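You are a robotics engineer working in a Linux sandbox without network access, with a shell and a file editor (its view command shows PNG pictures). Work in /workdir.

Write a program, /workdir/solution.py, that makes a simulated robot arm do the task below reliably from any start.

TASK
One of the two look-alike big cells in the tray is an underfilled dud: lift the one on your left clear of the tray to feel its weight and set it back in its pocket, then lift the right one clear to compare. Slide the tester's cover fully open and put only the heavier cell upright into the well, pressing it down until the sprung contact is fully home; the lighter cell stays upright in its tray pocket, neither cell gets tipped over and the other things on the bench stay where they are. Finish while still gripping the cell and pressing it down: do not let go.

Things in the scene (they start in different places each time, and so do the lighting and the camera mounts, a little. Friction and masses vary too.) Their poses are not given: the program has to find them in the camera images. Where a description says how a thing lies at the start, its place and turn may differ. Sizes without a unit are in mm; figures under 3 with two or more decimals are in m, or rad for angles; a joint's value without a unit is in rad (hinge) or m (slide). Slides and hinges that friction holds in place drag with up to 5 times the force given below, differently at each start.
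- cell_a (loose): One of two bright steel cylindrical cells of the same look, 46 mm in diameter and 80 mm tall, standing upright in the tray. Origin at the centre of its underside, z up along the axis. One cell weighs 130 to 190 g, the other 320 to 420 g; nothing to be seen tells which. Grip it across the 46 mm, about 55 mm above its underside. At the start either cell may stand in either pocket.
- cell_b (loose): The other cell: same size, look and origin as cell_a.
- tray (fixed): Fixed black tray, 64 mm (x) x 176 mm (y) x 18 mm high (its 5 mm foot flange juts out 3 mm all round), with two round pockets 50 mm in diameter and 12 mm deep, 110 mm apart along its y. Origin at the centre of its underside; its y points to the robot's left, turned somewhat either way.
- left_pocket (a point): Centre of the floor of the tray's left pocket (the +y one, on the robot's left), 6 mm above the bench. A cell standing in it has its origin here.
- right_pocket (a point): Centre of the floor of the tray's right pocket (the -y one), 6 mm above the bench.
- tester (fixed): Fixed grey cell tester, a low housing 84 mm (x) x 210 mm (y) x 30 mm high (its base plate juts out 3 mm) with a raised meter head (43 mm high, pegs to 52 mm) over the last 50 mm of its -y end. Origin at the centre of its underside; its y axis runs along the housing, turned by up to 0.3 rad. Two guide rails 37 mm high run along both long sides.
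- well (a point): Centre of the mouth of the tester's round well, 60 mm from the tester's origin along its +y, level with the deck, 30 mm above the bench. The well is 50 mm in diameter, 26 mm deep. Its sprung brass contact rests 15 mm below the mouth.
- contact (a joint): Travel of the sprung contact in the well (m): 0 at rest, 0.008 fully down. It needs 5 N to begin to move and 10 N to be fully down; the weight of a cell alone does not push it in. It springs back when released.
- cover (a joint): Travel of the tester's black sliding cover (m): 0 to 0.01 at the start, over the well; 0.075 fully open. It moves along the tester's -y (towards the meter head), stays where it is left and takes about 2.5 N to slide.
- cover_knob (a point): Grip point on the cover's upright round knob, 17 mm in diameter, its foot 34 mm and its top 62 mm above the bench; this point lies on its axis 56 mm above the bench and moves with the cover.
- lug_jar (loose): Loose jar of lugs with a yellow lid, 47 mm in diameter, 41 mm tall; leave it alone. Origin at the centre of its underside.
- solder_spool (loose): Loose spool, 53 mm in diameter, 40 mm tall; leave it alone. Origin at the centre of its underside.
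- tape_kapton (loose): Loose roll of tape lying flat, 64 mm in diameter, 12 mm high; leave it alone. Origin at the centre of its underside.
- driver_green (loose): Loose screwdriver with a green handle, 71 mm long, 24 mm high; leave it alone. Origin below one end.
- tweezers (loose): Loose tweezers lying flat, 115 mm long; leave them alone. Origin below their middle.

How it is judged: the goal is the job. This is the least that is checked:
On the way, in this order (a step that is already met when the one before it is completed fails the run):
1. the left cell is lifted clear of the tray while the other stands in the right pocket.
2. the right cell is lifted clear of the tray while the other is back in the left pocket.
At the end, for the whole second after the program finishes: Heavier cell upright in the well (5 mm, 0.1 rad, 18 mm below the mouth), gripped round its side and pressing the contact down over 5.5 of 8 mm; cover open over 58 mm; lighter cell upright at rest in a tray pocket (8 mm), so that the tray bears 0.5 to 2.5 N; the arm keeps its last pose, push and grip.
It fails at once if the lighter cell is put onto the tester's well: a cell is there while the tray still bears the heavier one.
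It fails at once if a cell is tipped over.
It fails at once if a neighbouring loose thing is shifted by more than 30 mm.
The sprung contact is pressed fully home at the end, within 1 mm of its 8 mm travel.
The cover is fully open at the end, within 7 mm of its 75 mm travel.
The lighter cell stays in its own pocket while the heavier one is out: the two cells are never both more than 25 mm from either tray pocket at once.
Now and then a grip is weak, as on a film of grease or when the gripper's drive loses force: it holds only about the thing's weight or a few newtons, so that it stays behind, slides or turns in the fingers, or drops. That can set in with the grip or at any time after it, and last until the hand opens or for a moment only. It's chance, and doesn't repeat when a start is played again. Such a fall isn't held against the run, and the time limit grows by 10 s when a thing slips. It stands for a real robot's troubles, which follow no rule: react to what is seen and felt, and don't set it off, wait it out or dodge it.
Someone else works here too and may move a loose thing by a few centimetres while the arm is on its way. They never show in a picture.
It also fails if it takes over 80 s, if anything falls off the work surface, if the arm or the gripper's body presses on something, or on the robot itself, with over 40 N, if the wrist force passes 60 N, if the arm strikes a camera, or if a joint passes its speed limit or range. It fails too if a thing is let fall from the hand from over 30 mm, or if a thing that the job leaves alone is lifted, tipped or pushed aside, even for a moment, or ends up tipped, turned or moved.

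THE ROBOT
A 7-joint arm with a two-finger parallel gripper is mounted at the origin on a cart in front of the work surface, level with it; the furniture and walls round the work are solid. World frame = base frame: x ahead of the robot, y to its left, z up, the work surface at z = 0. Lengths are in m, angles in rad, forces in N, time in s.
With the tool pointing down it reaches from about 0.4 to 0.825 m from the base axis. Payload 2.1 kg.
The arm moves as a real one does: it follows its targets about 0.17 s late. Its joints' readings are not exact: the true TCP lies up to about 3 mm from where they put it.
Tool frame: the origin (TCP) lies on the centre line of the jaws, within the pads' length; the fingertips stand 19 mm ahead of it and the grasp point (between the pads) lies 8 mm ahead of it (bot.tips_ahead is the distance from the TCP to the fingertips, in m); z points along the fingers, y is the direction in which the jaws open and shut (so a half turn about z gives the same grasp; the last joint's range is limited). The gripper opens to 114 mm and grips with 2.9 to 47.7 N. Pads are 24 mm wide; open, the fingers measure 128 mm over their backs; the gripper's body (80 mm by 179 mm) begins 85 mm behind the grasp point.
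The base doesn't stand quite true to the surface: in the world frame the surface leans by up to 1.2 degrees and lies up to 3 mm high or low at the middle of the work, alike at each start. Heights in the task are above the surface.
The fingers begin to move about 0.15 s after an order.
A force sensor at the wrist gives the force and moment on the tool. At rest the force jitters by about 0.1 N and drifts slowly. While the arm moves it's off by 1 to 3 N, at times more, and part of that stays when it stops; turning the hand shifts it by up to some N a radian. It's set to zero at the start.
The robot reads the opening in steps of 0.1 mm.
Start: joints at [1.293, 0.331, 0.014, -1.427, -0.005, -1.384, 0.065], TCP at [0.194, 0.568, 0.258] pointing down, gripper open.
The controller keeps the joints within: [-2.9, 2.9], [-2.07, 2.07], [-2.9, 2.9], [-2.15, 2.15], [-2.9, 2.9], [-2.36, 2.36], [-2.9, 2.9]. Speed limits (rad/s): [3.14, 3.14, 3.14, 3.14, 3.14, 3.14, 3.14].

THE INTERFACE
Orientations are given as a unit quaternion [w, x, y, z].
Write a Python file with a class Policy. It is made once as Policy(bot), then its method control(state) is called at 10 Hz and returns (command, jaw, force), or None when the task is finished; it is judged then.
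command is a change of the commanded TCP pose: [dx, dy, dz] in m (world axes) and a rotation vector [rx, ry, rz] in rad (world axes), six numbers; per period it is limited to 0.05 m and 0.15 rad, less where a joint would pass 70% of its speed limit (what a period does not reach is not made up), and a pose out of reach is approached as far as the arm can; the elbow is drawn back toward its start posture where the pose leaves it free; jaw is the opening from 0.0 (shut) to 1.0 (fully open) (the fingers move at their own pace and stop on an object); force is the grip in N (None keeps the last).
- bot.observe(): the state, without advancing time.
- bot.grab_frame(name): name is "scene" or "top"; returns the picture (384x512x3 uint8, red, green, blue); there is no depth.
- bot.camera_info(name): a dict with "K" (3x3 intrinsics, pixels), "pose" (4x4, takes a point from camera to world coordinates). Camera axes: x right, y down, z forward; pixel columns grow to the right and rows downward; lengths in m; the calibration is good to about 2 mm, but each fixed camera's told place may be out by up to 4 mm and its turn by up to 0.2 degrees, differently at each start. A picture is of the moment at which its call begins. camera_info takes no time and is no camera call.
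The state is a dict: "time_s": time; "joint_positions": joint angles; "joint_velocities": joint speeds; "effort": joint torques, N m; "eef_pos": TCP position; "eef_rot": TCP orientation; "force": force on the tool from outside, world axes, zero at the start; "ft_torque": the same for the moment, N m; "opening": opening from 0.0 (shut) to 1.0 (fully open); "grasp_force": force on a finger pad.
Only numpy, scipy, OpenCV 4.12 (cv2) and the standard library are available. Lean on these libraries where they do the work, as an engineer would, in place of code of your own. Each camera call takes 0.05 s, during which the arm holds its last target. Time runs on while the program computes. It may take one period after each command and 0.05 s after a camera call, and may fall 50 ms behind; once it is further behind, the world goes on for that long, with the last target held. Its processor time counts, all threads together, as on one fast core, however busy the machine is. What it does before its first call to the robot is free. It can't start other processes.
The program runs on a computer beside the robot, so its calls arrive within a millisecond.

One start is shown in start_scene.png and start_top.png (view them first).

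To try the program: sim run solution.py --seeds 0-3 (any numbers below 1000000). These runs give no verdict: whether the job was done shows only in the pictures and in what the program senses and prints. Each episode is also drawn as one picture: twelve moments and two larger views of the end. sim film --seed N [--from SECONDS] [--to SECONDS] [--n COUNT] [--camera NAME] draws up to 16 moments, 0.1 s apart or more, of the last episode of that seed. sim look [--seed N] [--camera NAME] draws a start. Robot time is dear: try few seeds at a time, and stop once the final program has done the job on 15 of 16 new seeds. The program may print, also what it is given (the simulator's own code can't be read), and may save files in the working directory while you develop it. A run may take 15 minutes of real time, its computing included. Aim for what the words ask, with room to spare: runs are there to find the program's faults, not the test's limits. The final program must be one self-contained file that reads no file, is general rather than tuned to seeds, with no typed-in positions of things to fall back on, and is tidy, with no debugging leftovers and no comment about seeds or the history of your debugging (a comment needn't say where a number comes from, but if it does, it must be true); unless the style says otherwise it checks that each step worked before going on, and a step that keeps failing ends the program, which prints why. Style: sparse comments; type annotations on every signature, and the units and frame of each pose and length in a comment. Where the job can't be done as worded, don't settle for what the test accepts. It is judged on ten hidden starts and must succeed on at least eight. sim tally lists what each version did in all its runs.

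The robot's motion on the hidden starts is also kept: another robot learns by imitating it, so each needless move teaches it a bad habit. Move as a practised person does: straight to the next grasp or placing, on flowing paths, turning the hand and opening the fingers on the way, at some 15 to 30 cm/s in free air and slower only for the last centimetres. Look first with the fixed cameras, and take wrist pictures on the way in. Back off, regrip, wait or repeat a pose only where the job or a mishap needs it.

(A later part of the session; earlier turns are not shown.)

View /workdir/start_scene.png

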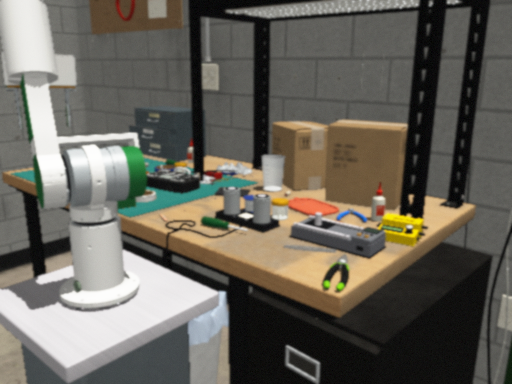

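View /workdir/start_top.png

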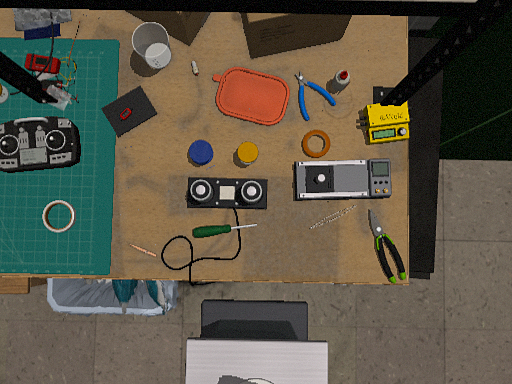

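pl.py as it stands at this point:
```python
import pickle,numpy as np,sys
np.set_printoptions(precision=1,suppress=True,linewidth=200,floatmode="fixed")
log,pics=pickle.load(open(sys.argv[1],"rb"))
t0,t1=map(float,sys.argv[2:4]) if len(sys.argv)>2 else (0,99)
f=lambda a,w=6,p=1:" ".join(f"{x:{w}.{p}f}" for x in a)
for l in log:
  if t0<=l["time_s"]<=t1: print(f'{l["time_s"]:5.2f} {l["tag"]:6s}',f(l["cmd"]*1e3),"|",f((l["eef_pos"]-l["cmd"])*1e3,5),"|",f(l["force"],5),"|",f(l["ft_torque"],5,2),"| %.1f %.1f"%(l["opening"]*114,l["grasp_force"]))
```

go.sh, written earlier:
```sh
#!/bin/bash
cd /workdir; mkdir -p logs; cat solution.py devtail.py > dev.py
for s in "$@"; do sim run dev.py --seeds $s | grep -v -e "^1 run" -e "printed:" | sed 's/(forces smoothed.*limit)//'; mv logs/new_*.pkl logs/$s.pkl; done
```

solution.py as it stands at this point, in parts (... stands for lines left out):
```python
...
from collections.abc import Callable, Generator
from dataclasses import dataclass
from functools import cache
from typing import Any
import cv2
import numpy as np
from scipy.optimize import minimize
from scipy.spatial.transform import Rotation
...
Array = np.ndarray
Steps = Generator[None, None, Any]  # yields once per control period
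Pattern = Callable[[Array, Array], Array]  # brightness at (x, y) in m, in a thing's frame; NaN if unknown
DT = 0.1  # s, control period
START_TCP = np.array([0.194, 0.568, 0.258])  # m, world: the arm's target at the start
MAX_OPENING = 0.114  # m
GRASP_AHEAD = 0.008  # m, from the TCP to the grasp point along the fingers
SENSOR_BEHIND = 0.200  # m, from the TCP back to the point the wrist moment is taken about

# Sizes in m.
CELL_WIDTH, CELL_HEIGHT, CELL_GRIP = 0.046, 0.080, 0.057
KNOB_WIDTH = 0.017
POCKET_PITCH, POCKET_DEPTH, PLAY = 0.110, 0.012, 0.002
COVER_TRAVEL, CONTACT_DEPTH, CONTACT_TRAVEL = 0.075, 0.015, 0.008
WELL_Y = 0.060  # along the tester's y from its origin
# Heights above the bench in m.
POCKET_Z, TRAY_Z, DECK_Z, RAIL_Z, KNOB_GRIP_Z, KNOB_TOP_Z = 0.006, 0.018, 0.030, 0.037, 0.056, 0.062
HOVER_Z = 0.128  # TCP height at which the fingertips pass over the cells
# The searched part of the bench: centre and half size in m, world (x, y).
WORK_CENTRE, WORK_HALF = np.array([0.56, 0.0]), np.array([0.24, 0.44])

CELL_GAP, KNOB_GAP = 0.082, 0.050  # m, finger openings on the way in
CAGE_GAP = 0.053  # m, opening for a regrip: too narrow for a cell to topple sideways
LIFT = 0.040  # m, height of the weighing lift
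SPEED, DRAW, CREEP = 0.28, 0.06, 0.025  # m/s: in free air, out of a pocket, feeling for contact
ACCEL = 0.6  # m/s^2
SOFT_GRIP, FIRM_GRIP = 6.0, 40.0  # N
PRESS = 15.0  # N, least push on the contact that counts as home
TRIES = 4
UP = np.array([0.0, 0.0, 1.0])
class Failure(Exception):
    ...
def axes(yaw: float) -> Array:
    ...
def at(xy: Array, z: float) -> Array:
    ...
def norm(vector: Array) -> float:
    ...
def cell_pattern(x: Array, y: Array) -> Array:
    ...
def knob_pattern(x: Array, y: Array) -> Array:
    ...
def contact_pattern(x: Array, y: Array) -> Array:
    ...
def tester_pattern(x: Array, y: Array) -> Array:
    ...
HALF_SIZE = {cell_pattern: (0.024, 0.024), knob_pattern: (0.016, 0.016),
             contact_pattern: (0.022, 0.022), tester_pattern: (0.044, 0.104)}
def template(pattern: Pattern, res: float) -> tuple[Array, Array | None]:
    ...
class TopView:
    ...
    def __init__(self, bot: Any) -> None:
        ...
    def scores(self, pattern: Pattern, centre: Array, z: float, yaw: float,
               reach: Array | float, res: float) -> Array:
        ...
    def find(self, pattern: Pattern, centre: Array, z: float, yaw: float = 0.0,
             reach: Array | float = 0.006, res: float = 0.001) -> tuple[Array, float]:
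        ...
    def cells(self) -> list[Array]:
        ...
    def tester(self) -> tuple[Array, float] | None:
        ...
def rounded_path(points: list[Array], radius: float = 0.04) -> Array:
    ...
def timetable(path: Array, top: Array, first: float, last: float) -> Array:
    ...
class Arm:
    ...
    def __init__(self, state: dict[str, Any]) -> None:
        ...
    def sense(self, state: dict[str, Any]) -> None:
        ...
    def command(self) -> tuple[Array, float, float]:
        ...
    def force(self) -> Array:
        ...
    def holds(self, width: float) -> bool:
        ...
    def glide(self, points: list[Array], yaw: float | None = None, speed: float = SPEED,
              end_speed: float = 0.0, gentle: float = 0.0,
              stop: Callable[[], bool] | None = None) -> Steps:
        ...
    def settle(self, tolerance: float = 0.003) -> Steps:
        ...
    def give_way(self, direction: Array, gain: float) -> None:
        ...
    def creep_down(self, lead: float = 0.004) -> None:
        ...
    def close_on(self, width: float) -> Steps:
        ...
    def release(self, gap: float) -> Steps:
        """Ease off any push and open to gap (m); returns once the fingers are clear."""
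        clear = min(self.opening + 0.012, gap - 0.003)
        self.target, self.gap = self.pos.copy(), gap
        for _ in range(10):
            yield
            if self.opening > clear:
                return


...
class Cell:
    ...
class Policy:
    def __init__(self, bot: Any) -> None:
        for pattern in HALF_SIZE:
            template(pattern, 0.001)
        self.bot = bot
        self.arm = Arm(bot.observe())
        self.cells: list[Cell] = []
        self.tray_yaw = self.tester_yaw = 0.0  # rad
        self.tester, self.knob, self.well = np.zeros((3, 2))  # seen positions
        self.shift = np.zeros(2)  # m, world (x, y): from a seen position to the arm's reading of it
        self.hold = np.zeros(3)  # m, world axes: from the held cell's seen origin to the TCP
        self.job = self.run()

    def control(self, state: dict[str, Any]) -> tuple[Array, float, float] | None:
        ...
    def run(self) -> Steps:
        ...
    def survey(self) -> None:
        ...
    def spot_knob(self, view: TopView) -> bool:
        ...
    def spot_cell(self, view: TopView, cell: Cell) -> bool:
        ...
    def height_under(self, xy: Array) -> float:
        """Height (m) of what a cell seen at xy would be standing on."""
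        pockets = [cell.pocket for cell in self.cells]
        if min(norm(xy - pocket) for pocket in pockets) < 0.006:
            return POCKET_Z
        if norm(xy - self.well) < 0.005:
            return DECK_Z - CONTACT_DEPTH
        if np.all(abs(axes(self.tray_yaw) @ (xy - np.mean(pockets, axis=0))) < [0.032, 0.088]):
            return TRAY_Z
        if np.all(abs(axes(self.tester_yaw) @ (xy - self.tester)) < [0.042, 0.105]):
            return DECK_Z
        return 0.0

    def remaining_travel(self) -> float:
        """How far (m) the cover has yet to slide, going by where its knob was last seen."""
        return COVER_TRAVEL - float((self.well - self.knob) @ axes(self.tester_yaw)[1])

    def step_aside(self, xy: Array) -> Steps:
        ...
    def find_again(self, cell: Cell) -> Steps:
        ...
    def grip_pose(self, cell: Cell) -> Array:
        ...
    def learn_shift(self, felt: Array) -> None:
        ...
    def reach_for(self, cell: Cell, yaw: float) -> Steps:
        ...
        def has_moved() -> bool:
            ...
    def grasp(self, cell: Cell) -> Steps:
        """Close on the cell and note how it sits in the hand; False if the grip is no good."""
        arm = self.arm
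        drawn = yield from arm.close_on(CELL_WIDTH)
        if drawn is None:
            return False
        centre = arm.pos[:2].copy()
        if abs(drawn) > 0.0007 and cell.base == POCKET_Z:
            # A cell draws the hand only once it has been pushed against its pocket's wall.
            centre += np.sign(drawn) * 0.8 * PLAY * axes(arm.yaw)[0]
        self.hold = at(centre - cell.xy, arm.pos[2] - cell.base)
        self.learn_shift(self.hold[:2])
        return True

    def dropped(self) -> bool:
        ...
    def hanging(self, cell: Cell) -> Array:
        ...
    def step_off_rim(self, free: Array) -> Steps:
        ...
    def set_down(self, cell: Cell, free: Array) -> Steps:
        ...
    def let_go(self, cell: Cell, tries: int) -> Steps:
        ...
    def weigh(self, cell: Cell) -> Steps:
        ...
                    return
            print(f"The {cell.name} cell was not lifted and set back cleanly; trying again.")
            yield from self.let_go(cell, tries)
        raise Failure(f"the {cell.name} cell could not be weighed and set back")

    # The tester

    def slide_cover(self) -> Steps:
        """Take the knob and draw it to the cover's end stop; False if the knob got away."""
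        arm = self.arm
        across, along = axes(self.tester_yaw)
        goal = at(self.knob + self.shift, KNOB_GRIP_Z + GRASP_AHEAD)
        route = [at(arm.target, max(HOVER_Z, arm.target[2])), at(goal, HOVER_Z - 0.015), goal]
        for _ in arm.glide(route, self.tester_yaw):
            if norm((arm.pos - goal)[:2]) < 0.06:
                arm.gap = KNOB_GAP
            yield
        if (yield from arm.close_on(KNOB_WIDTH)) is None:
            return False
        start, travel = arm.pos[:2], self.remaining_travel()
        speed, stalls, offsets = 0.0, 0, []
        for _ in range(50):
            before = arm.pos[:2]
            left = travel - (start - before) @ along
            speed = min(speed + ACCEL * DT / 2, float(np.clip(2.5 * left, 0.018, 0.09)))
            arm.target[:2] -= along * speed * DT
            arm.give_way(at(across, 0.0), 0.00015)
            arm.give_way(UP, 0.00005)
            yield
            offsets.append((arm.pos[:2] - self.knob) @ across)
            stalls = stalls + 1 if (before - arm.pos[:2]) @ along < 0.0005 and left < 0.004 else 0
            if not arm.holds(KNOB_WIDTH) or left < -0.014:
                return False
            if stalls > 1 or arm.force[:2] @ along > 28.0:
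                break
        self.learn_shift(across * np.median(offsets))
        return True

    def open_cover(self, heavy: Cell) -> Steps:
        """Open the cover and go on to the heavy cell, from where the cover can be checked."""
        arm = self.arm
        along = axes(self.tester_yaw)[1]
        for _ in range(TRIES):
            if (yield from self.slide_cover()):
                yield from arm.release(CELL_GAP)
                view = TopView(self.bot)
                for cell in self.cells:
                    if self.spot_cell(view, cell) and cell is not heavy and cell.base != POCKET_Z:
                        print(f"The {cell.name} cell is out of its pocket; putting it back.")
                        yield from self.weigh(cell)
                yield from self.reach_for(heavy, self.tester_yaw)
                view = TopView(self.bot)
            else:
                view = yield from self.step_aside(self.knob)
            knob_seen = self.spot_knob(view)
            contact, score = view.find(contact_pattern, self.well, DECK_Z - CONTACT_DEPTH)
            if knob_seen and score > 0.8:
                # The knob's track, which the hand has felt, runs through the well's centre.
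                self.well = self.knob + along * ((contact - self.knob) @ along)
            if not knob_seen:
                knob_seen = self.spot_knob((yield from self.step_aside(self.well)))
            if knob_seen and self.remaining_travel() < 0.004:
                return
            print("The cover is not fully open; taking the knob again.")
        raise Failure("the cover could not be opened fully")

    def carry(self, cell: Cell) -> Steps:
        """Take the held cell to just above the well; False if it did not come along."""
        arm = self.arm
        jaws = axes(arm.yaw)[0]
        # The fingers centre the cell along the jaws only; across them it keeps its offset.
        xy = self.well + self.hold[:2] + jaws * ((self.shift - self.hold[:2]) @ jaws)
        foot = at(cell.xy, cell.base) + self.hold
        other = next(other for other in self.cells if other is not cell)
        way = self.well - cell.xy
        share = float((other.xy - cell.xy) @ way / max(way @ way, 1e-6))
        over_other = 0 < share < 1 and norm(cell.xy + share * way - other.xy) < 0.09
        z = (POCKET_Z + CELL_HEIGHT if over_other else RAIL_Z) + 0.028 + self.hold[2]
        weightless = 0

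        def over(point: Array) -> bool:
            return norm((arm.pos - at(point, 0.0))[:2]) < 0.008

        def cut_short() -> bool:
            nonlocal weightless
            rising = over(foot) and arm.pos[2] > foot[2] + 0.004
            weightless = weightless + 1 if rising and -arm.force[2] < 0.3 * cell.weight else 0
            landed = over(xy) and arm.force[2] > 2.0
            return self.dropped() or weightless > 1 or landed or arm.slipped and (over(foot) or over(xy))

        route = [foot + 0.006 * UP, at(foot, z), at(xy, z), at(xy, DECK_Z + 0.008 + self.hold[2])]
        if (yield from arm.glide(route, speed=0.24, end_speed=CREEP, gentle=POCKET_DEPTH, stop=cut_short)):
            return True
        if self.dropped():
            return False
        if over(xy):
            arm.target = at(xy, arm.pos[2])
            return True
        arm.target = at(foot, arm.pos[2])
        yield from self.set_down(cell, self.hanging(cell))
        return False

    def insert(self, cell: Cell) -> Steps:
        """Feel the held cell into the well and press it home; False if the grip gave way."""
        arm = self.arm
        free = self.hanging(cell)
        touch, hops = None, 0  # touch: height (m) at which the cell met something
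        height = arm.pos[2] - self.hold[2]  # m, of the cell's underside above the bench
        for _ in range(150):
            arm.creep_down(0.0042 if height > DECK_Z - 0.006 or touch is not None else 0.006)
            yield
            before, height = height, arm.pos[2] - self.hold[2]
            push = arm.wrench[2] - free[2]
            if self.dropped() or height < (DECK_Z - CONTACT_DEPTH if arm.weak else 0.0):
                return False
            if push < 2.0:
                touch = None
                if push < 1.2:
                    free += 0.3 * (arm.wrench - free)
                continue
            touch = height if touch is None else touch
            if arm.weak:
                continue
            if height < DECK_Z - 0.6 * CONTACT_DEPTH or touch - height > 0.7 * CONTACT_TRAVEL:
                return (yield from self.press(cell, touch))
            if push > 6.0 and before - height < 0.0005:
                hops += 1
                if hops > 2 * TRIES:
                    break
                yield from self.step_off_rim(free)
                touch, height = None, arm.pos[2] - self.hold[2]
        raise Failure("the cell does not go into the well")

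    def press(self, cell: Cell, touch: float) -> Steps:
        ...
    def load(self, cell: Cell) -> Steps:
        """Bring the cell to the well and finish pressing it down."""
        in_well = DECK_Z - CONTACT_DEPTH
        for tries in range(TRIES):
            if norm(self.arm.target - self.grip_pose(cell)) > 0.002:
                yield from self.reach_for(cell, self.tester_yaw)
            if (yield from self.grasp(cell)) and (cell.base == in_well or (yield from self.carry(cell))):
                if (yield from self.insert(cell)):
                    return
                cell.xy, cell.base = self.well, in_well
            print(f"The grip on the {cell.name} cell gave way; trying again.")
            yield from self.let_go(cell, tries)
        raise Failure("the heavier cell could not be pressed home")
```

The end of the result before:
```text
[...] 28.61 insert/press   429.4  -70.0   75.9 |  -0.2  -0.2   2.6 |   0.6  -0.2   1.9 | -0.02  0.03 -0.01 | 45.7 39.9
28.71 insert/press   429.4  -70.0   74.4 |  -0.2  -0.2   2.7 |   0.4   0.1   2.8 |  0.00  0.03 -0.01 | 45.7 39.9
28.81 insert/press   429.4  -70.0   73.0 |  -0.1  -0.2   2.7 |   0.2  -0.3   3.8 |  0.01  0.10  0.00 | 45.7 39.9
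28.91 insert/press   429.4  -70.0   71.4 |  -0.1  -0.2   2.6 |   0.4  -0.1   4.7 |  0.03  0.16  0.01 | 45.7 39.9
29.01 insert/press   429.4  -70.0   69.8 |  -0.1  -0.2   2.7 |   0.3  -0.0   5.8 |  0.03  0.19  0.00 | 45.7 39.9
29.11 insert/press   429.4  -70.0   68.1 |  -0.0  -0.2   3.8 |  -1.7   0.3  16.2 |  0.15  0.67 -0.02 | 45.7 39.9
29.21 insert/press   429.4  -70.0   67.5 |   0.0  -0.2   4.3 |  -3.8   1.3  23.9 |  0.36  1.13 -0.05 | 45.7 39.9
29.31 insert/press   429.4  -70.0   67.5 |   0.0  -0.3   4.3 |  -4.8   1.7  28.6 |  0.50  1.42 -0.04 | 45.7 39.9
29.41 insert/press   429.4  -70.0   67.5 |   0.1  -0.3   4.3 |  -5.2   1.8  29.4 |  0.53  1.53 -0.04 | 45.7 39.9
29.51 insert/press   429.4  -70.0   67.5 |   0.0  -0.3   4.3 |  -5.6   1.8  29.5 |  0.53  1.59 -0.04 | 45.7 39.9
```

```bash
cd /workdir; cat > e5.py <<'E'
exec(open("ed.py").read())
rep("COVER_TRAVEL, CONTACT_DEPTH, CONTACT_TRAVEL = 0.075, 0.015, 0.008","COVER_TRAVEL, CONTACT_TRAVEL = 0.075, 0.008")
rep("POCKET_Z, TRAY_Z, DECK_Z, RAIL_Z, KNOB_GRIP_Z, KNOB_TOP_Z = 0.006, 0.018, 0.030, 0.037, 0.056, 0.062","POCKET_Z, TRAY_Z = 0.006, 0.018\nCONTACT_Z, DECK_Z, RAIL_Z, KNOB_GRIP_Z, KNOB_TOP_Z = 0.015, 0.030, 0.037, 0.056, 0.062")
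rep("height < DECK_Z - 0.6 * CONTACT_DEPTH","height < CONTACT_Z + 0.006")
rep("        in_well = DECK_Z - CONTACT_DEPTH\n","")
rep("cell.base == in_well","cell.base == CONTACT_Z")
rep("cell.xy, cell.base = self.well, in_well","cell.xy, cell.base = self.arm.pos[:2] - self.shift, CONTACT_Z")
s=s.replace("DECK_Z - CONTACT_DEPTH","CONTACT_Z")
rep("""            centre += np.sign(drawn) * 0.8 * PLAY * axes(arm.yaw)[0]
""","""            jaws = axes(arm.yaw)[0]
            centre += jaws * np.sign(drawn) * 0.8 * PLAY
            cell.xy = cell.xy + jaws * ((cell.pocket - cell.xy) @ jaws)
""")
rep("""        self.hold = np.zeros(3)""","""        self.track_shift = 0.0  # m, the same along the tester's x, as felt on the knob's track
        self.hold = np.zeros(3)""")
rep("jaws * ((self.shift - self.hold[:2]) @ jaws)","jaws * (self.track_shift - self.hold[:2] @ jaws)")
rep("clear = min(self.opening + 0.012, gap - 0.003)","clear = min(max(self.opening, KNOB_WIDTH) + 0.012, gap - 0.003)")
repfn("slide_cover",'''
    def knob_pose(self) -> Array:
        return at(self.knob + self.shift, KNOB_GRIP_Z + GRASP_AHEAD)

    def draw_knob(self) -> Steps:
        """Draw the held knob to the cover's end stop; False if the grip gave way."""
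        arm = self.arm
        across, along = axes(self.tester_yaw)
        speed, stalls, offsets = 0.0, 0, []
        for _ in range(50):
            before, left = arm.pos[:2], self.remaining_travel()
            speed = min(speed + ACCEL * DT / 2, float(np.clip(2.5 * left, 0.018, 0.09)))
            arm.target[:2] -= along * speed * DT
            arm.give_way(at(across, 0.0), 0.00015)
            arm.give_way(UP, 0.00005)
            yield
            if arm.weak or not arm.holds(KNOB_WIDTH):
                return False
            step = (before - arm.pos[:2]) @ along
            self.knob = self.knob - along * step
            offsets.append((arm.pos[:2] - self.knob) @ across)
            stalls = stalls + 1 if step < 0.0005 and left < 0.007 and len(offsets) > 4 else 0
            if stalls > 1 or arm.force[:2] @ along > 26.0:
                break
        self.track_shift = float(np.median(offsets))
        self.learn_shift(across * self.track_shift)
        return True

    def slide_cover(self) -> Steps:
        """Go to the knob and slide the cover open; False if the knob is lost."""
        arm = self.arm
        goal = self.knob_pose()
        route = [at(arm.target, max(HOVER_Z, arm.target[2])), at(goal, HOVER_Z - 0.015), goal]
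        for _ in arm.glide(route, self.tester_yaw):
            if norm((arm.pos - goal)[:2]) < 0.06:
                arm.gap = KNOB_GAP
            yield
        for _ in range(2):
            gripped = (yield from arm.close_on(KNOB_WIDTH)) is not None
            if gripped and (yield from self.draw_knob()):
                return True
            if not gripped and not arm.holds(KNOB_WIDTH):
                break
            print("The grip on the knob gave way; taking it afresh.")
            yield from arm.release(KNOB_GAP)
            yield from arm.glide([self.knob_pose()])
        return False
''')
rep("going by where its knob was last seen","going by where its knob was last seen or felt")
open("solution.py","w").write(s)
E
python3 e5.py
python3 - <<'E'
s=open("/workdir/devtail.py").read()
s=s.replace('''            _pk.dump(''','''            w=[(l["time_s"],l["stack"][-2],l["grasp_force"]) for l in s.log if l["grasp_force"]<34 and {"set_down","carry","insert","draw_knob"}&set(l["stack"]) or l["grasp_force"]<34 and l["stack"][-2:] in(["weigh","glide"],["weigh","settle"],["run","weigh"])]
            if w: print("weak",["%.1f %s %.0f"%x for x in w[:8]])
            _pk.dump(''')
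open("/workdir/devtail.py","w").write(s)
E
F="knob" ./go.sh 9; ./go.sh 100 101 102 103 104 105 106 107
```

```text
seed 9: ran (29.57 s, 0.23 s of it while the program computed)
  peaks : {'wrist_N': 28.43, 'joint_speed': 0.35}
    Left cell 3.19 N, right cell 1.64 N.
    FAULT knob 13.5
    The grip on the knob gave way; taking it afresh.
    The grip on the left cell gave way; trying again.
    The left cell is pressed home in the well.
    hops [] shift [-6.7 -1.8] cover left -0.1 base z 6.7 F [-5.4  1.  22.1] xy [ 0.517 -0.073]
    weak ['13.6 slide_cover 3']
seed 9 drawn, picture: /workdir/pics/film_31_9.png
seed 100: ran (24.02 s, 0.17 s of it while the program computed)
  peaks : {'wrist_N': 26.07, 'joint_speed': 0.26}
    Left cell 3.90 N, right cell 1.63 N.
    The left cell is pressed home in the well.
    hops [] shift [2.  0.6] cover left 0.1 base z 7.0 F [-5.7  0.7 24.6] xy [ 0.483 -0.016]
seed 100 drawn, picture: /workdir/pics/film_32_100.png
seed 101: ran (22.92 s, 0.22 s of it while the program computed)
  peaks : {'wrist_N': 28.77, 'joint_speed': 0.2}
    Left cell 1.66 N, right cell 3.95 N.
    The right cell is pressed home in the well.
    hops [] shift [-1.3  0. ] cover left 0.1 base z 5.7 F [-6.5  1.1 28. ] xy [ 0.436 -0.028]
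seed 101 drawn, picture: /workdir/pics/film_33_101.png
seed 102: ran (23.29 s, 0.19 s of it while the program computed)
  peaks : {'wrist_N': 24.52, 'joint_speed': 0.31}
    Left cell 2.05 N, right cell 3.15 N.
    The right cell is pressed home in the well.
    hops [] shift [-6.7 -0.6] cover left 0.5 base z 6.7 F [-5.7  1.7 22.8] xy [ 0.479 -0.075]
seed 102 drawn, picture: /workdir/pics/film_34_102.png
seed 103: ran (24.47 s, 0.23 s of it while the program computed)
  peaks : {'wrist_N': 27.07, 'joint_speed': 0.22}
    Left cell 3.61 N, right cell 1.76 N.
    The left cell is pressed home in the well.
    hops [] shift [ 0.9 -0.1] cover left 0.0 base z 5.9 F [-5.7  1.8 26.2] xy [ 0.447 -0.05 ]
seed 103 drawn, picture: /workdir/pics/film_35_103.png
seed 104: ran (24.41 s, 0.26 s of it while the program computed)
  peaks : {'wrist_N': 25.24, 'joint_speed': 0.27}
    Left cell 3.70 N, right cell 1.69 N.
    The left cell is pressed home in the well.
    hops [] shift [4.7 0.4] cover left 0.1 base z 7.6 F [-5.2  1.8 23.7] xy [ 0.512 -0.106]
seed 104 drawn, picture: /workdir/pics/film_36_104.png
seed 105: ran (25.52 s, 0.23 s of it while the program computed)
  peaks : {'wrist_N': 26.28, 'joint_speed': 0.37}
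    The right cell was not lifted and set back cleanly; trying again.
    The right cell was not lifted and set back cleanly; trying again.
    Left cell 2.14 N, right cell 3.34 N.
    The right cell is pressed home in the well.
    hops [] shift [-3.7 -3.6] cover left -0.1 base z 5.4 F [-5.6  0.9 25.5] xy [ 0.458 -0.   ]
    weak ['8.2 weigh 16', '8.3 weigh 13', '8.4 weigh 13', '9.5 weigh 14', '9.6 weigh 13', '9.7 weigh 13']
seed 105 drawn, picture: /workdir/pics/film_37_105.png
seed 106: ran (25.19 s, 0.24 s of it while the program computed)
  peaks : {'wrist_N': 27.6, 'joint_speed': 0.25}
    Left cell 4.37 N, right cell 1.65 N.
    The left cell is pressed home in the well.
    hops [] shift [2.3 0. ] cover left 1.0 base z 7.2 F [-5.7  2.1 25.9] xy [ 0.469 -0.116]
seed 106 drawn, picture: /workdir/pics/film_38_106.png
seed 107: ran (23.0 s, 0.2 s of it while the program computed)
  peaks : {'wrist_N': 26.73, 'joint_speed': 0.26}
    Left cell 1.64 N, right cell 3.31 N.
    The right cell is pressed home in the well.
    hops [] shift [-0.4 -0. ] cover left 0.3 base z 7.9 F [-5.8  1.6 25.4] xy [ 0.481 -0.091]
seed 107 drawn, picture: /workdir/pics/film_39_107.png
```

```bash
cd /workdir; python3 pl.py logs/9.pkl 13 15.3; python3 pl.py logs/9.pkl 19.5 24;  python3 pl.py logs/105.pkl 7.4 12.3; python3 - <<'E'
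import pickle,numpy as np
for s in (105,9):
  log,_=pickle.load(open(f"logs/{s}.pkl","rb")); p=None
  for l in log:
    if p is None or (l["shift"]!=p).any(): print(s,"%.1f"%l["time_s"],(l["shift"]*1e3).round(1),"%.2f"%l["yaw"]); p=l["shift"]
E
```

```text
13.07 slide_/close_  516.7  -79.0   64.0 |  -0.5   0.0  -1.9 |  -0.1  -0.0  -0.0 | -0.03  0.00 -0.01 | 22.0 0.0
13.18 slide_/close_  516.7  -79.0   64.0 |  -0.4   0.0  -1.9 |   0.5  -0.4  -1.4 | -0.06 -0.16 -0.01 | 17.0 5.9
13.28 slide_/close_  516.7  -79.0   64.0 |  -0.3   0.0  -1.9 |   1.1  -0.6  -4.1 | -0.11 -0.32 -0.01 | 16.5 39.9
13.38 slide_/draw_k  516.2  -81.9   63.8 |   0.3   3.0  -1.7 |   1.7  -0.6  -5.9 | -0.07 -0.45 -0.01 | 16.5 39.9
13.47 slide_/draw_k  515.6  -87.9   63.6 |   0.8   8.9  -1.4 |   2.0  -0.2  -7.4 | -0.07 -0.58 -0.01 | 16.5 39.9
13.57 slide_/draw_k  514.8  -96.9   63.2 |   1.4  16.9  -0.5 |   0.8   5.7  -1.7 |  1.00 -0.25 -0.01 | 17.0 2.9
13.68 slide_/releas  516.2  -80.0   62.7 |  -0.7  -6.4   0.1 |   1.2   3.7  -3.3 |  0.87 -0.35  0.02 | 16.5 40.0
13.78 slide_/releas  516.2  -80.0   62.7 |  -1.2  -7.3   0.4 |  -0.2  -0.1   0.1 | -0.04  0.02 -0.00 | 19.5 0.0
13.88 slide_/releas  516.2  -80.0   62.7 |  -0.8  -6.8   0.6 |   0.3  -0.0  -0.1 | -0.01  0.00  0.01 | 31.2 0.0
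13.97 slide_/glide   516.7  -79.0   64.0 |  -1.1  -5.0  -0.9 |   0.4   0.0  -0.0 | -0.01  0.01  0.00 | 44.5 0.0
14.07 close_/settle  516.7  -79.0   64.0 |  -0.3  -2.4  -0.6 |  -0.1   0.0   0.0 | -0.01  0.02 -0.00 | 49.4 0.0
14.18 slide_/close_  516.7  -79.0   64.0 |  -0.0  -0.8  -0.4 |  -0.1  -0.2  -0.1 | -0.01  0.01 -0.01 | 50.0 0.0
14.28 slide_/close_  516.7  -79.0   64.0 |  -0.0  -0.1  -0.4 |   0.0  -0.1  -0.3 | -0.00  0.00 -0.00 | 47.1 0.0
14.38 slide_/close_  516.7  -79.0   64.0 |  -0.1  -0.0  -0.4 |   0.2  -0.1  -0.4 | -0.02 -0.00 -0.01 | 35.3 0.0
14.47 slide_/close_  516.7  -79.0   64.0 |  -0.2  -0.0  -0.5 |   0.1  -0.2  -0.4 | -0.02  0.00 -0.01 | 22.0 0.0
14.57 slide_/close_  516.7  -79.0   64.0 |  -0.3  -0.0  -0.4 |  -0.1   0.0  -0.2 | -0.00 -0.01 -0.01 | 17.0 6.0
14.68 slide_/close_  516.7  -79.0   64.0 |  -0.3  -0.1  -0.4 |  -0.3   0.0  -0.1 |  0.01 -0.05  0.00 | 16.5 40.0
14.78 slide_/draw_k  516.2  -82.0   64.0 |   0.3   2.9  -0.4 |  -0.0   0.3  -0.0 |  0.03 -0.06 -0.02 | 16.5 40.0
14.88 slide_/draw_k  515.5  -87.9   64.0 |   1.0   8.8  -0.4 |  -0.2   1.9   1.2 |  0.37 -0.07 -0.01 | 16.5 40.0
14.97 slide_/draw_k  514.5  -96.9   64.0 |   1.8  16.5  -0.5 |   0.7   5.7   2.4 |  0.97 -0.17 -0.01 | 16.5 40.0
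15.07 slide_/draw_k  513.5 -105.8   64.1 |   1.9  18.1  -0.6 |   0.1   6.1   2.2 |  0.98 -0.21 -0.01 | 16.5 40.0
15.18 slide_/draw_k  512.5 -114.8   64.2 |   1.8  18.3  -0.6 |   2.4   4.8   1.7 |  0.95 -0.45 -0.00 | 16.5 40.0
15.28 slide_/draw_k  511.7 -123.7   64.3 |   1.7  18.7  -0.6 |   3.3   4.9  -3.3 |  0.97 -0.64 -0.01 | 16.5 40.0
19.62 close_/settle  424.7  163.8   71.0 |   0.4  -0.3   2.2 |  -0.8   0.0  -0.1 | -0.02  0.02  0.01 | 82.0 0.0
19.73 grasp/close_   424.7  163.8   71.0 |   0.6  -1.0   0.7 |  -0.0   0.0   0.1 | -0.04  0.01 -0.00 | 82.0 0.0
19.82 grasp/close_   424.7  163.8   71.0 |   0.2  -0.7   0.0 |   0.2   0.0   0.1 | -0.02  0.00  0.01 | 79.1 0.0
19.93 grasp/close_   424.7  163.8   71.0 |  -0.3  -0.7  -0.5 |   0.0  -0.2  -0.1 | -0.02  0.00 -0.01 | 67.3 0.0
20.02 grasp/close_   424.7  163.8   71.0 |  -0.8  -0.7  -0.8 |   0.1  -0.0  -0.4 | -0.01 -0.01  0.01 | 53.9 0.0
20.12 grasp/close_   424.7  163.8   71.0 |  -0.9  -0.7  -0.9 |   0.0  -0.3   1.3 | -0.10 -0.07 -0.01 | 46.1 6.0
20.23 grasp/close_   424.7  163.8   71.0 |  -0.9  -0.8  -0.9 |   0.1  -0.3   1.7 | -0.07 -0.10  0.00 | 45.7 39.9
20.32 carry/glide    423.9  163.6   74.0 |  -0.0  -0.5  -3.9 |   1.0  -0.2  -1.7 | -0.09 -0.26 -0.01 | 45.7 39.9
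20.43 carry/glide    423.9  163.3   80.1 |  -0.1  -0.5  -9.3 |   2.7   0.1  -3.9 | -0.05 -0.63  0.01 | 45.7 39.9
20.52 carry/glide    423.8  163.2   87.6 |  -0.2  -0.9 -12.7 |   2.9  -0.7  -4.2 | -0.04 -0.66  0.01 | 45.7 40.0
20.62 carry/glide    423.8  163.0  100.9 |  -1.1  -0.6 -18.8 |   2.8  -0.5  -4.2 | -0.15 -0.23  0.02 | 45.5 40.0
20.73 carry/glide    423.8  163.0  120.4 |  -5.5  -0.5 -27.7 |  -1.4   0.1  -4.3 | -0.03  0.20 -0.00 | 45.5 40.0
20.82 carry/glide    423.9  162.9  141.8 |  -3.1   0.3 -32.8 |  -0.1   0.4  -4.0 | -0.01  0.02 -0.01 | 45.5 40.0
20.93 carry/glide    425.1  159.7  158.3 |  -3.0   3.3 -30.0 |  -0.5   0.1  -3.5 | -0.00  0.03  0.01 | 45.5 40.0
21.02 carry/glide    428.4  151.5  170.2 |  -5.5  10.4 -24.1 |   0.7  -0.5  -3.2 | -0.01 -0.00  0.01 | 45.5 40.0
21.12 carry/glide    433.4  138.6  176.6 |  -8.9  19.7 -16.3 |  -0.3   0.9  -3.4 |  0.10  0.04  0.00 | 45.5 40.0
21.23 carry/glide    440.4  120.9  178.1 | -11.1  26.4  -8.2 |  -0.3   0.3  -4.0 |  0.05  0.00 -0.02 | 45.5 40.0
21.32 carry/glide    449.1   98.7  178.1 | -13.6  33.0  -3.2 |  -0.1  -0.2  -4.4 |  0.04  0.02 -0.03 | 45.5 40.0
21.43 carry/glide    458.0   76.2  178.1 | -14.6  36.2  -0.3 |  -0.8  -0.1  -3.2 | -0.00 -0.00 -0.01 | 45.5 40.0
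21.52 carry/glide    466.9   53.6  178.1 | -14.9  37.1   0.4 |  -1.1   0.4  -4.0 | -0.03  0.00 -0.01 | 45.5 40.0
21.62 carry/glide    475.8   31.0  178.1 | -15.0  37.4   0.6 |  -0.8   0.8  -4.1 | -0.03  0.01  0.01 | 45.5 40.0
21.73 carry/glide    484.7    8.5  178.1 | -14.9  37.6   0.7 |   0.3  -0.1  -3.9 | -0.01 -0.01 -0.01 | 45.5 40.0
21.82 carry/glide    493.6  -14.1  178.1 | -14.8  37.6   0.7 |   0.4   0.1  -2.0 | -0.01  0.01  0.00 | 45.5 40.0
21.93 carry/glide    501.9  -35.4  178.1 | -14.3  36.4   0.7 |  -0.1   0.8  -3.1 | -0.03  0.00  0.01 | 45.5 40.0
22.02 carry/glide    508.4  -51.8  175.5 | -12.2  30.2   3.1 |   0.5  -0.4  -2.2 | -0.03 -0.02 -0.01 | 45.5 40.0
22.12 carry/glide    513.0  -63.5  167.8 |  -9.8  22.7   9.2 |   0.6  -0.6  -2.8 | -0.11 -0.02 -0.01 | 45.5 40.0
22.23 carry/glide    515.8  -70.5  154.8 |  -7.0  15.5  16.8 |   0.3  -0.4  -3.2 | -0.08 -0.02 -0.00 | 45.5 40.0
22.32 carry/glide    516.6  -72.6  137.2 |  -3.4   7.7  24.5 |  -1.4   0.2  -3.0 | -0.05  0.03 -0.01 | 45.5 40.0
22.43 carry/glide    516.6  -72.6  119.4 |   1.3   1.2  28.7 |   0.9  -0.7  -2.6 | -0.13 -0.12 -0.01 | 45.5 40.0
22.52 carry/glide    516.6  -72.6  107.7 |   1.5  -0.3  23.7 |   0.6  -0.0  -3.5 | -0.04 -0.01 -0.01 | 45.5 40.0
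22.62 carry/glide    516.6  -72.6  102.1 |   1.4  -0.7  15.3 |  -0.3  -0.4  -3.6 | -0.04 -0.01 -0.01 | 45.5 40.0
22.73 load/insert    516.6  -72.6  102.1 |   0.8  -0.5   6.0 |  -0.5  -0.3  -4.5 | -0.02  0.01  0.00 | 45.5 40.0
22.82 load/insert    516.6  -72.6  102.1 |   0.5  -0.1   2.0 |  -0.3  -0.2  -3.2 | -0.02  0.01 -0.01 | 45.5 40.0
22.93 load/insert    516.6  -72.6   99.9 |   0.5   0.0   2.8 |  -0.4   0.1  -3.5 | -0.04  0.00 -0.01 | 45.5 40.0
23.02 load/insert    516.6  -72.6   98.5 |   0.3  -0.0   2.5 |  -0.1  -0.1  -3.3 | -0.01  0.02 -0.01 | 45.5 40.0
23.12 load/insert    516.6  -72.6   96.8 |   0.1  -0.1   2.4 |   0.0  -0.5  -3.4 | -0.01  0.02 -0.02 | 45.5 40.0
23.23 load/insert    516.6  -72.6   95.0 |  -0.1  -0.1   2.4 |  -0.3  -0.1  -3.6 | -0.03 -0.01 -0.01 | 45.5 40.0
23.32 load/insert    516.6  -72.6   93.2 |  -0.1  -0.1   2.4 |   0.1  -0.1  -3.4 | -0.03  0.00 -0.00 | 45.5 40.0
23.43 load/insert    516.6  -72.6   91.4 |  -0.2  -0.1   2.4 |  -0.0   0.0  -3.4 | -0.02 -0.00 -0.00 | 45.5 40.0
23.52 load/insert    516.6  -72.6   89.6 |  -0.2  -0.1   2.4 |   0.5  -0.2  -3.0 | -0.04 -0.00  0.00 | 45.5 40.0
23.62 load/insert    516.6  -72.6   87.8 |  -0.2  -0.1   2.4 |   0.2  -0.3  -3.4 | -0.01  0.00 -0.01 | 45.5 40.0
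23.73 load/insert    516.6  -72.6   85.9 |  -0.2  -0.1   2.4 |   0.1  -0.0  -3.3 | -0.03  0.01 -0.01 | 45.5 40.0
23.82 load/insert    516.6  -72.6   84.1 |  -0.2  -0.1   2.4 |  -0.2  -0.2  -3.5 | -0.04 -0.01 -0.00 | 45.5 40.0
23.93 load/insert    516.6  -72.6   80.5 |  -0.2  -0.1   4.1 |   0.1   0.2  -3.2 | -0.03  0.01  0.00 | 45.5 40.0
 7.47 close_/settle  547.6  122.7   71.0 |  -2.0   1.4  -0.8 |  -1.4  -0.9   0.5 | -0.04 -0.04  0.07 | 82.0 0.0
 7.58 grasp/close_   547.6  122.7   71.0 |  -0.8  -0.6  -0.5 |  -1.6  -0.7   0.2 | -0.02 -0.02  0.08 | 82.0 0.0
 7.67 grasp/close_   547.6  122.7   71.0 |  -0.5  -0.6  -0.5 |  -1.3  -0.4  -0.1 | -0.03 -0.02  0.05 | 79.1 0.0
 7.78 grasp/close_   547.6  122.7   71.0 |  -0.4  -0.2  -0.6 |  -1.5  -0.3   0.1 | -0.02 -0.01  0.08 | 67.3 0.0
 7.88 grasp/close_   547.6  122.7   71.0 |  -0.3   0.0  -0.6 |  -1.6  -0.5   0.1 | -0.02 -0.02  0.07 | 53.9 0.0
 7.97 grasp/close_   547.6  122.7   71.0 |  -1.5  -0.3  -0.7 |  -1.7  -0.5   1.7 |  0.00 -0.02  0.05 | 46.0 6.0
 8.07 grasp/close_   547.6  122.7   71.0 |  -1.4  -0.3  -0.7 |  -1.9  -0.5   2.4 |  0.02 -0.02  0.08 | 45.5 40.0
 8.18 weigh/glide    545.8  121.9   74.1 |   0.5   0.6  -3.9 |  -1.8  -0.6   1.1 |  0.02 -0.03  0.07 | 45.9 15.5
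 8.28 weigh/set_do   544.8  121.6   68.6 |   1.7   0.8   2.3 |  -1.6  -0.4  -1.0 | -0.00  0.01  0.07 | 45.9 12.7
 8.38 weigh/set_do   544.8  121.6   68.4 |   1.5   0.4   1.7 |  -1.7  -0.6   1.3 |  0.02 -0.04  0.07 | 45.9 12.6
 8.47 let_go/releas  546.3  122.0   70.1 |   0.0  -0.1  -1.1 |  -1.6  -0.4   0.8 |  0.01 -0.04  0.06 | 45.9 12.6
 8.57 let_go/releas  546.3  122.0   70.1 |  -0.0  -0.1  -1.2 |  -1.3  -0.4  -0.1 | -0.02 -0.01  0.07 | 48.8 0.0
 8.68 let_go/releas  546.3  122.0   70.1 |   0.1  -0.1  -1.2 |  -1.5  -0.5   0.1 | -0.02  0.00  0.04 | 52.5 0.0
 8.78 reach_/glide   545.0  121.2   71.0 |   1.7   0.8  -1.7 |  -1.4  -0.9   0.1 | -0.01 -0.01  0.08 | 53.0 0.0
 8.88 close_/settle  545.0  121.2   71.0 |   1.6   0.6  -0.6 |  -1.3  -0.2   0.5 | -0.01 -0.02  0.07 | 53.0 0.0
 8.97 close_/settle  545.0  121.2   71.0 |   0.9   0.2  -0.3 |  -1.2  -0.1   0.4 | -0.01 -0.01  0.07 | 53.0 0.0
 9.07 grasp/close_   545.0  121.2   71.0 |   0.4   0.1  -0.3 |  -1.3  -0.6   0.2 | -0.01 -0.02  0.06 | 53.0 0.0
 9.18 grasp/close_   545.0  121.2   71.0 |   0.1  -0.0  -0.4 |  -1.4  -0.5   0.2 | -0.00 -0.02  0.06 | 50.1 0.0
 9.28 grasp/close_   545.0  121.2   71.0 |   0.0   0.0  -0.3 |  -1.4  -0.5   0.4 |  0.04 -0.02  0.08 | 46.0 6.0
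 9.38 grasp/close_   545.0  121.2   71.0 |   0.0   0.1  -0.3 |  -1.3  -0.6   0.2 |  0.02 -0.05  0.06 | 45.5 40.0
 9.47 weigh/glide    545.1  121.3   74.2 |  -0.1   0.0  -3.5 |  -0.6  -0.3  -1.4 |  0.04 -0.17  0.05 | 45.9 14.2
 9.57 weigh/set_do   545.1  121.3   69.1 |  -0.7  -0.2   2.3 |  -1.2  -0.4  -1.1 |  0.03 -0.08  0.07 | 45.9 13.3
 9.68 weigh/set_do   545.1  121.3   68.9 |  -0.7  -0.2   2.4 |  -1.6  -0.4   1.0 |  0.02 -0.01  0.07 | 45.9 13.3
 9.78 let_go/releas  544.4  121.0   71.3 |   0.1  -0.1  -0.4 |  -1.6  -0.7   1.2 |  0.01 -0.01  0.05 | 45.9 13.3
 9.88 let_go/releas  544.4  121.0   71.3 |  -0.2  -0.2  -0.8 |  -1.2  -0.6  -0.0 | -0.02 -0.02  0.06 | 48.8 0.0
 9.97 let_go/releas  544.4  121.0   71.3 |  -0.2  -0.2  -1.0 |  -1.4  -0.3   0.0 | -0.02  0.00  0.07 | 60.6 0.0
10.07 reach_/glide   544.4  121.0   71.0 |   0.2  -0.0  -0.7 |  -1.2  -0.6   0.0 | -0.03  0.00  0.06 | 74.0 0.0
10.18 grasp/close_   544.4  121.0   71.0 |   0.2  -0.0  -0.8 |  -1.4  -0.7   0.0 | -0.02 -0.02  0.06 | 80.9 0.0
10.28 grasp/close_   544.4  121.0   71.0 |  -0.1  -0.1  -0.9 |  -1.5  -0.5   0.1 | -0.02 -0.01  0.06 | 79.0 0.0
10.38 grasp/close_   544.4  121.0   71.0 |  -0.2  -0.1  -0.9 |  -1.4  -0.7   0.0 | -0.03 -0.02  0.05 | 67.3 0.0
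10.47 grasp/close_   544.4  121.0   71.0 |  -0.2  -0.1  -0.7 |  -1.5  -0.6   0.2 |  0.01 -0.03  0.07 | 53.9 0.0
10.57 grasp/close_   544.4  121.0   71.0 |  -0.1  -0.1  -0.6 |  -1.2  -0.5  -0.2 | -0.01 -0.09  0.08 | 46.0 6.0
10.68 grasp/close_   544.4  121.0   71.0 |  -0.1  -0.0  -0.6 |  -1.1  -0.4  -0.6 |  0.02 -0.13  0.05 | 45.5 40.0
10.78 weigh/glide    544.3  121.0   74.2 |  -0.3  -0.0  -3.8 |  -1.1  -0.8  -2.8 |  0.01 -0.15  0.06 | 45.5 40.0
10.88 weigh/glide    544.3  121.0   80.3 |  -0.4   0.0  -8.8 |   1.0   0.0  -3.9 |  0.13 -0.59  0.08 | 45.5 40.0
10.97 weigh/glide    544.3  121.0   87.9 |  -0.7   0.1 -12.2 |   1.9  -0.1  -4.2 |  0.23 -0.98  0.09 | 45.5 40.0
11.07 weigh/glide    544.3  121.0   98.1 |  -2.2  -0.4 -15.3 |  -1.1   0.2  -2.9 | -0.01 -0.09  0.09 | 45.5 40.0
11.18 weigh/glide    544.3  121.0  107.2 |  -6.0  -1.5 -16.8 |  -1.9  -0.2  -4.3 | -0.03  0.05  0.04 | 45.5 40.0
11.28 weigh/glide    544.3  121.0  110.4 |  -0.8  -0.3 -10.0 |  -0.7  -0.4  -2.9 |  0.03 -0.17  0.07 | 45.5 40.0
11.38 weigh/settle   544.3  121.0  110.4 |  -0.5  -0.4  -3.7 |  -1.5  -0.6  -2.4 | -0.01 -0.01  0.08 | 45.5 40.0
11.47 weigh/settle   544.3  121.0  110.4 |  -0.5  -0.4  -1.6 |  -1.9  -0.5  -3.0 |  0.01 -0.01  0.09 | 45.5 40.0
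11.57 run/weigh      544.3  121.0  110.4 |  -0.5  -0.2  -1.1 |  -1.4  -0.5  -3.1 |  0.01 -0.02  0.07 | 45.5 40.0
11.68 run/weigh      544.3  121.0  110.4 |  -0.5  -0.2  -0.9 |  -1.5  -0.7  -3.2 | -0.02 -0.01  0.07 | 45.5 40.0
11.78 run/weigh      544.3  121.0  110.4 |  -0.4  -0.2  -0.8 |  -1.4  -0.6  -3.3 | -0.00 -0.01  0.06 | 45.5 40.0
11.88 run/weigh      544.3  121.0  110.4 |  -0.3  -0.2  -0.6 |  -1.4  -0.5  -3.4 | -0.01 -0.03  0.07 | 45.5 40.0
11.97 set_do/glide   544.4  121.0  107.5 |  -0.4  -0.2   2.3 |  -1.2  -0.5  -3.5 | -0.01 -0.03  0.06 | 45.5 40.0
12.07 set_do/glide   544.6  121.1   99.2 |  -0.2  -0.1  10.5 |  -1.5  -0.2  -3.6 | -0.02 -0.02  0.08 | 45.5 40.0
12.18 set_do/glide   544.8  121.1   89.7 |   1.2   0.2  16.5 |  -1.3  -0.0  -3.0 |  0.00 -0.01  0.09 | 45.5 40.0
12.28 set_do/glide   545.0  121.2   84.4 |   2.7   0.6  12.9 |  -1.2  -0.6  -3.1 |  0.05 -0.15  0.06 | 45.5 40.0
105 0.0 [0. 0.] -0.33
105 3.6 [-4.1 -2.5] 0.54
105 8.2 [-6.6 -4. ] 0.54
105 9.5 [-6.6 -4. ] 0.54
105 10.8 [-6.7 -4. ] 0.54
105 17.3 [-3.8 -3.6] 0.13
105 20.2 [-3.7 -3.6] 0.13
9 0.0 [0. 0.] -0.33
9 3.6 [-4.7 -1.8] 0.36
9 8.2 [-5.2 -2. ] 0.36
9 17.0 [-5.8 -1.9] -0.11
9 20.3 [-6.6 -1.8] -0.11
9 27.0 [-6.7 -1.8] -0.11
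```

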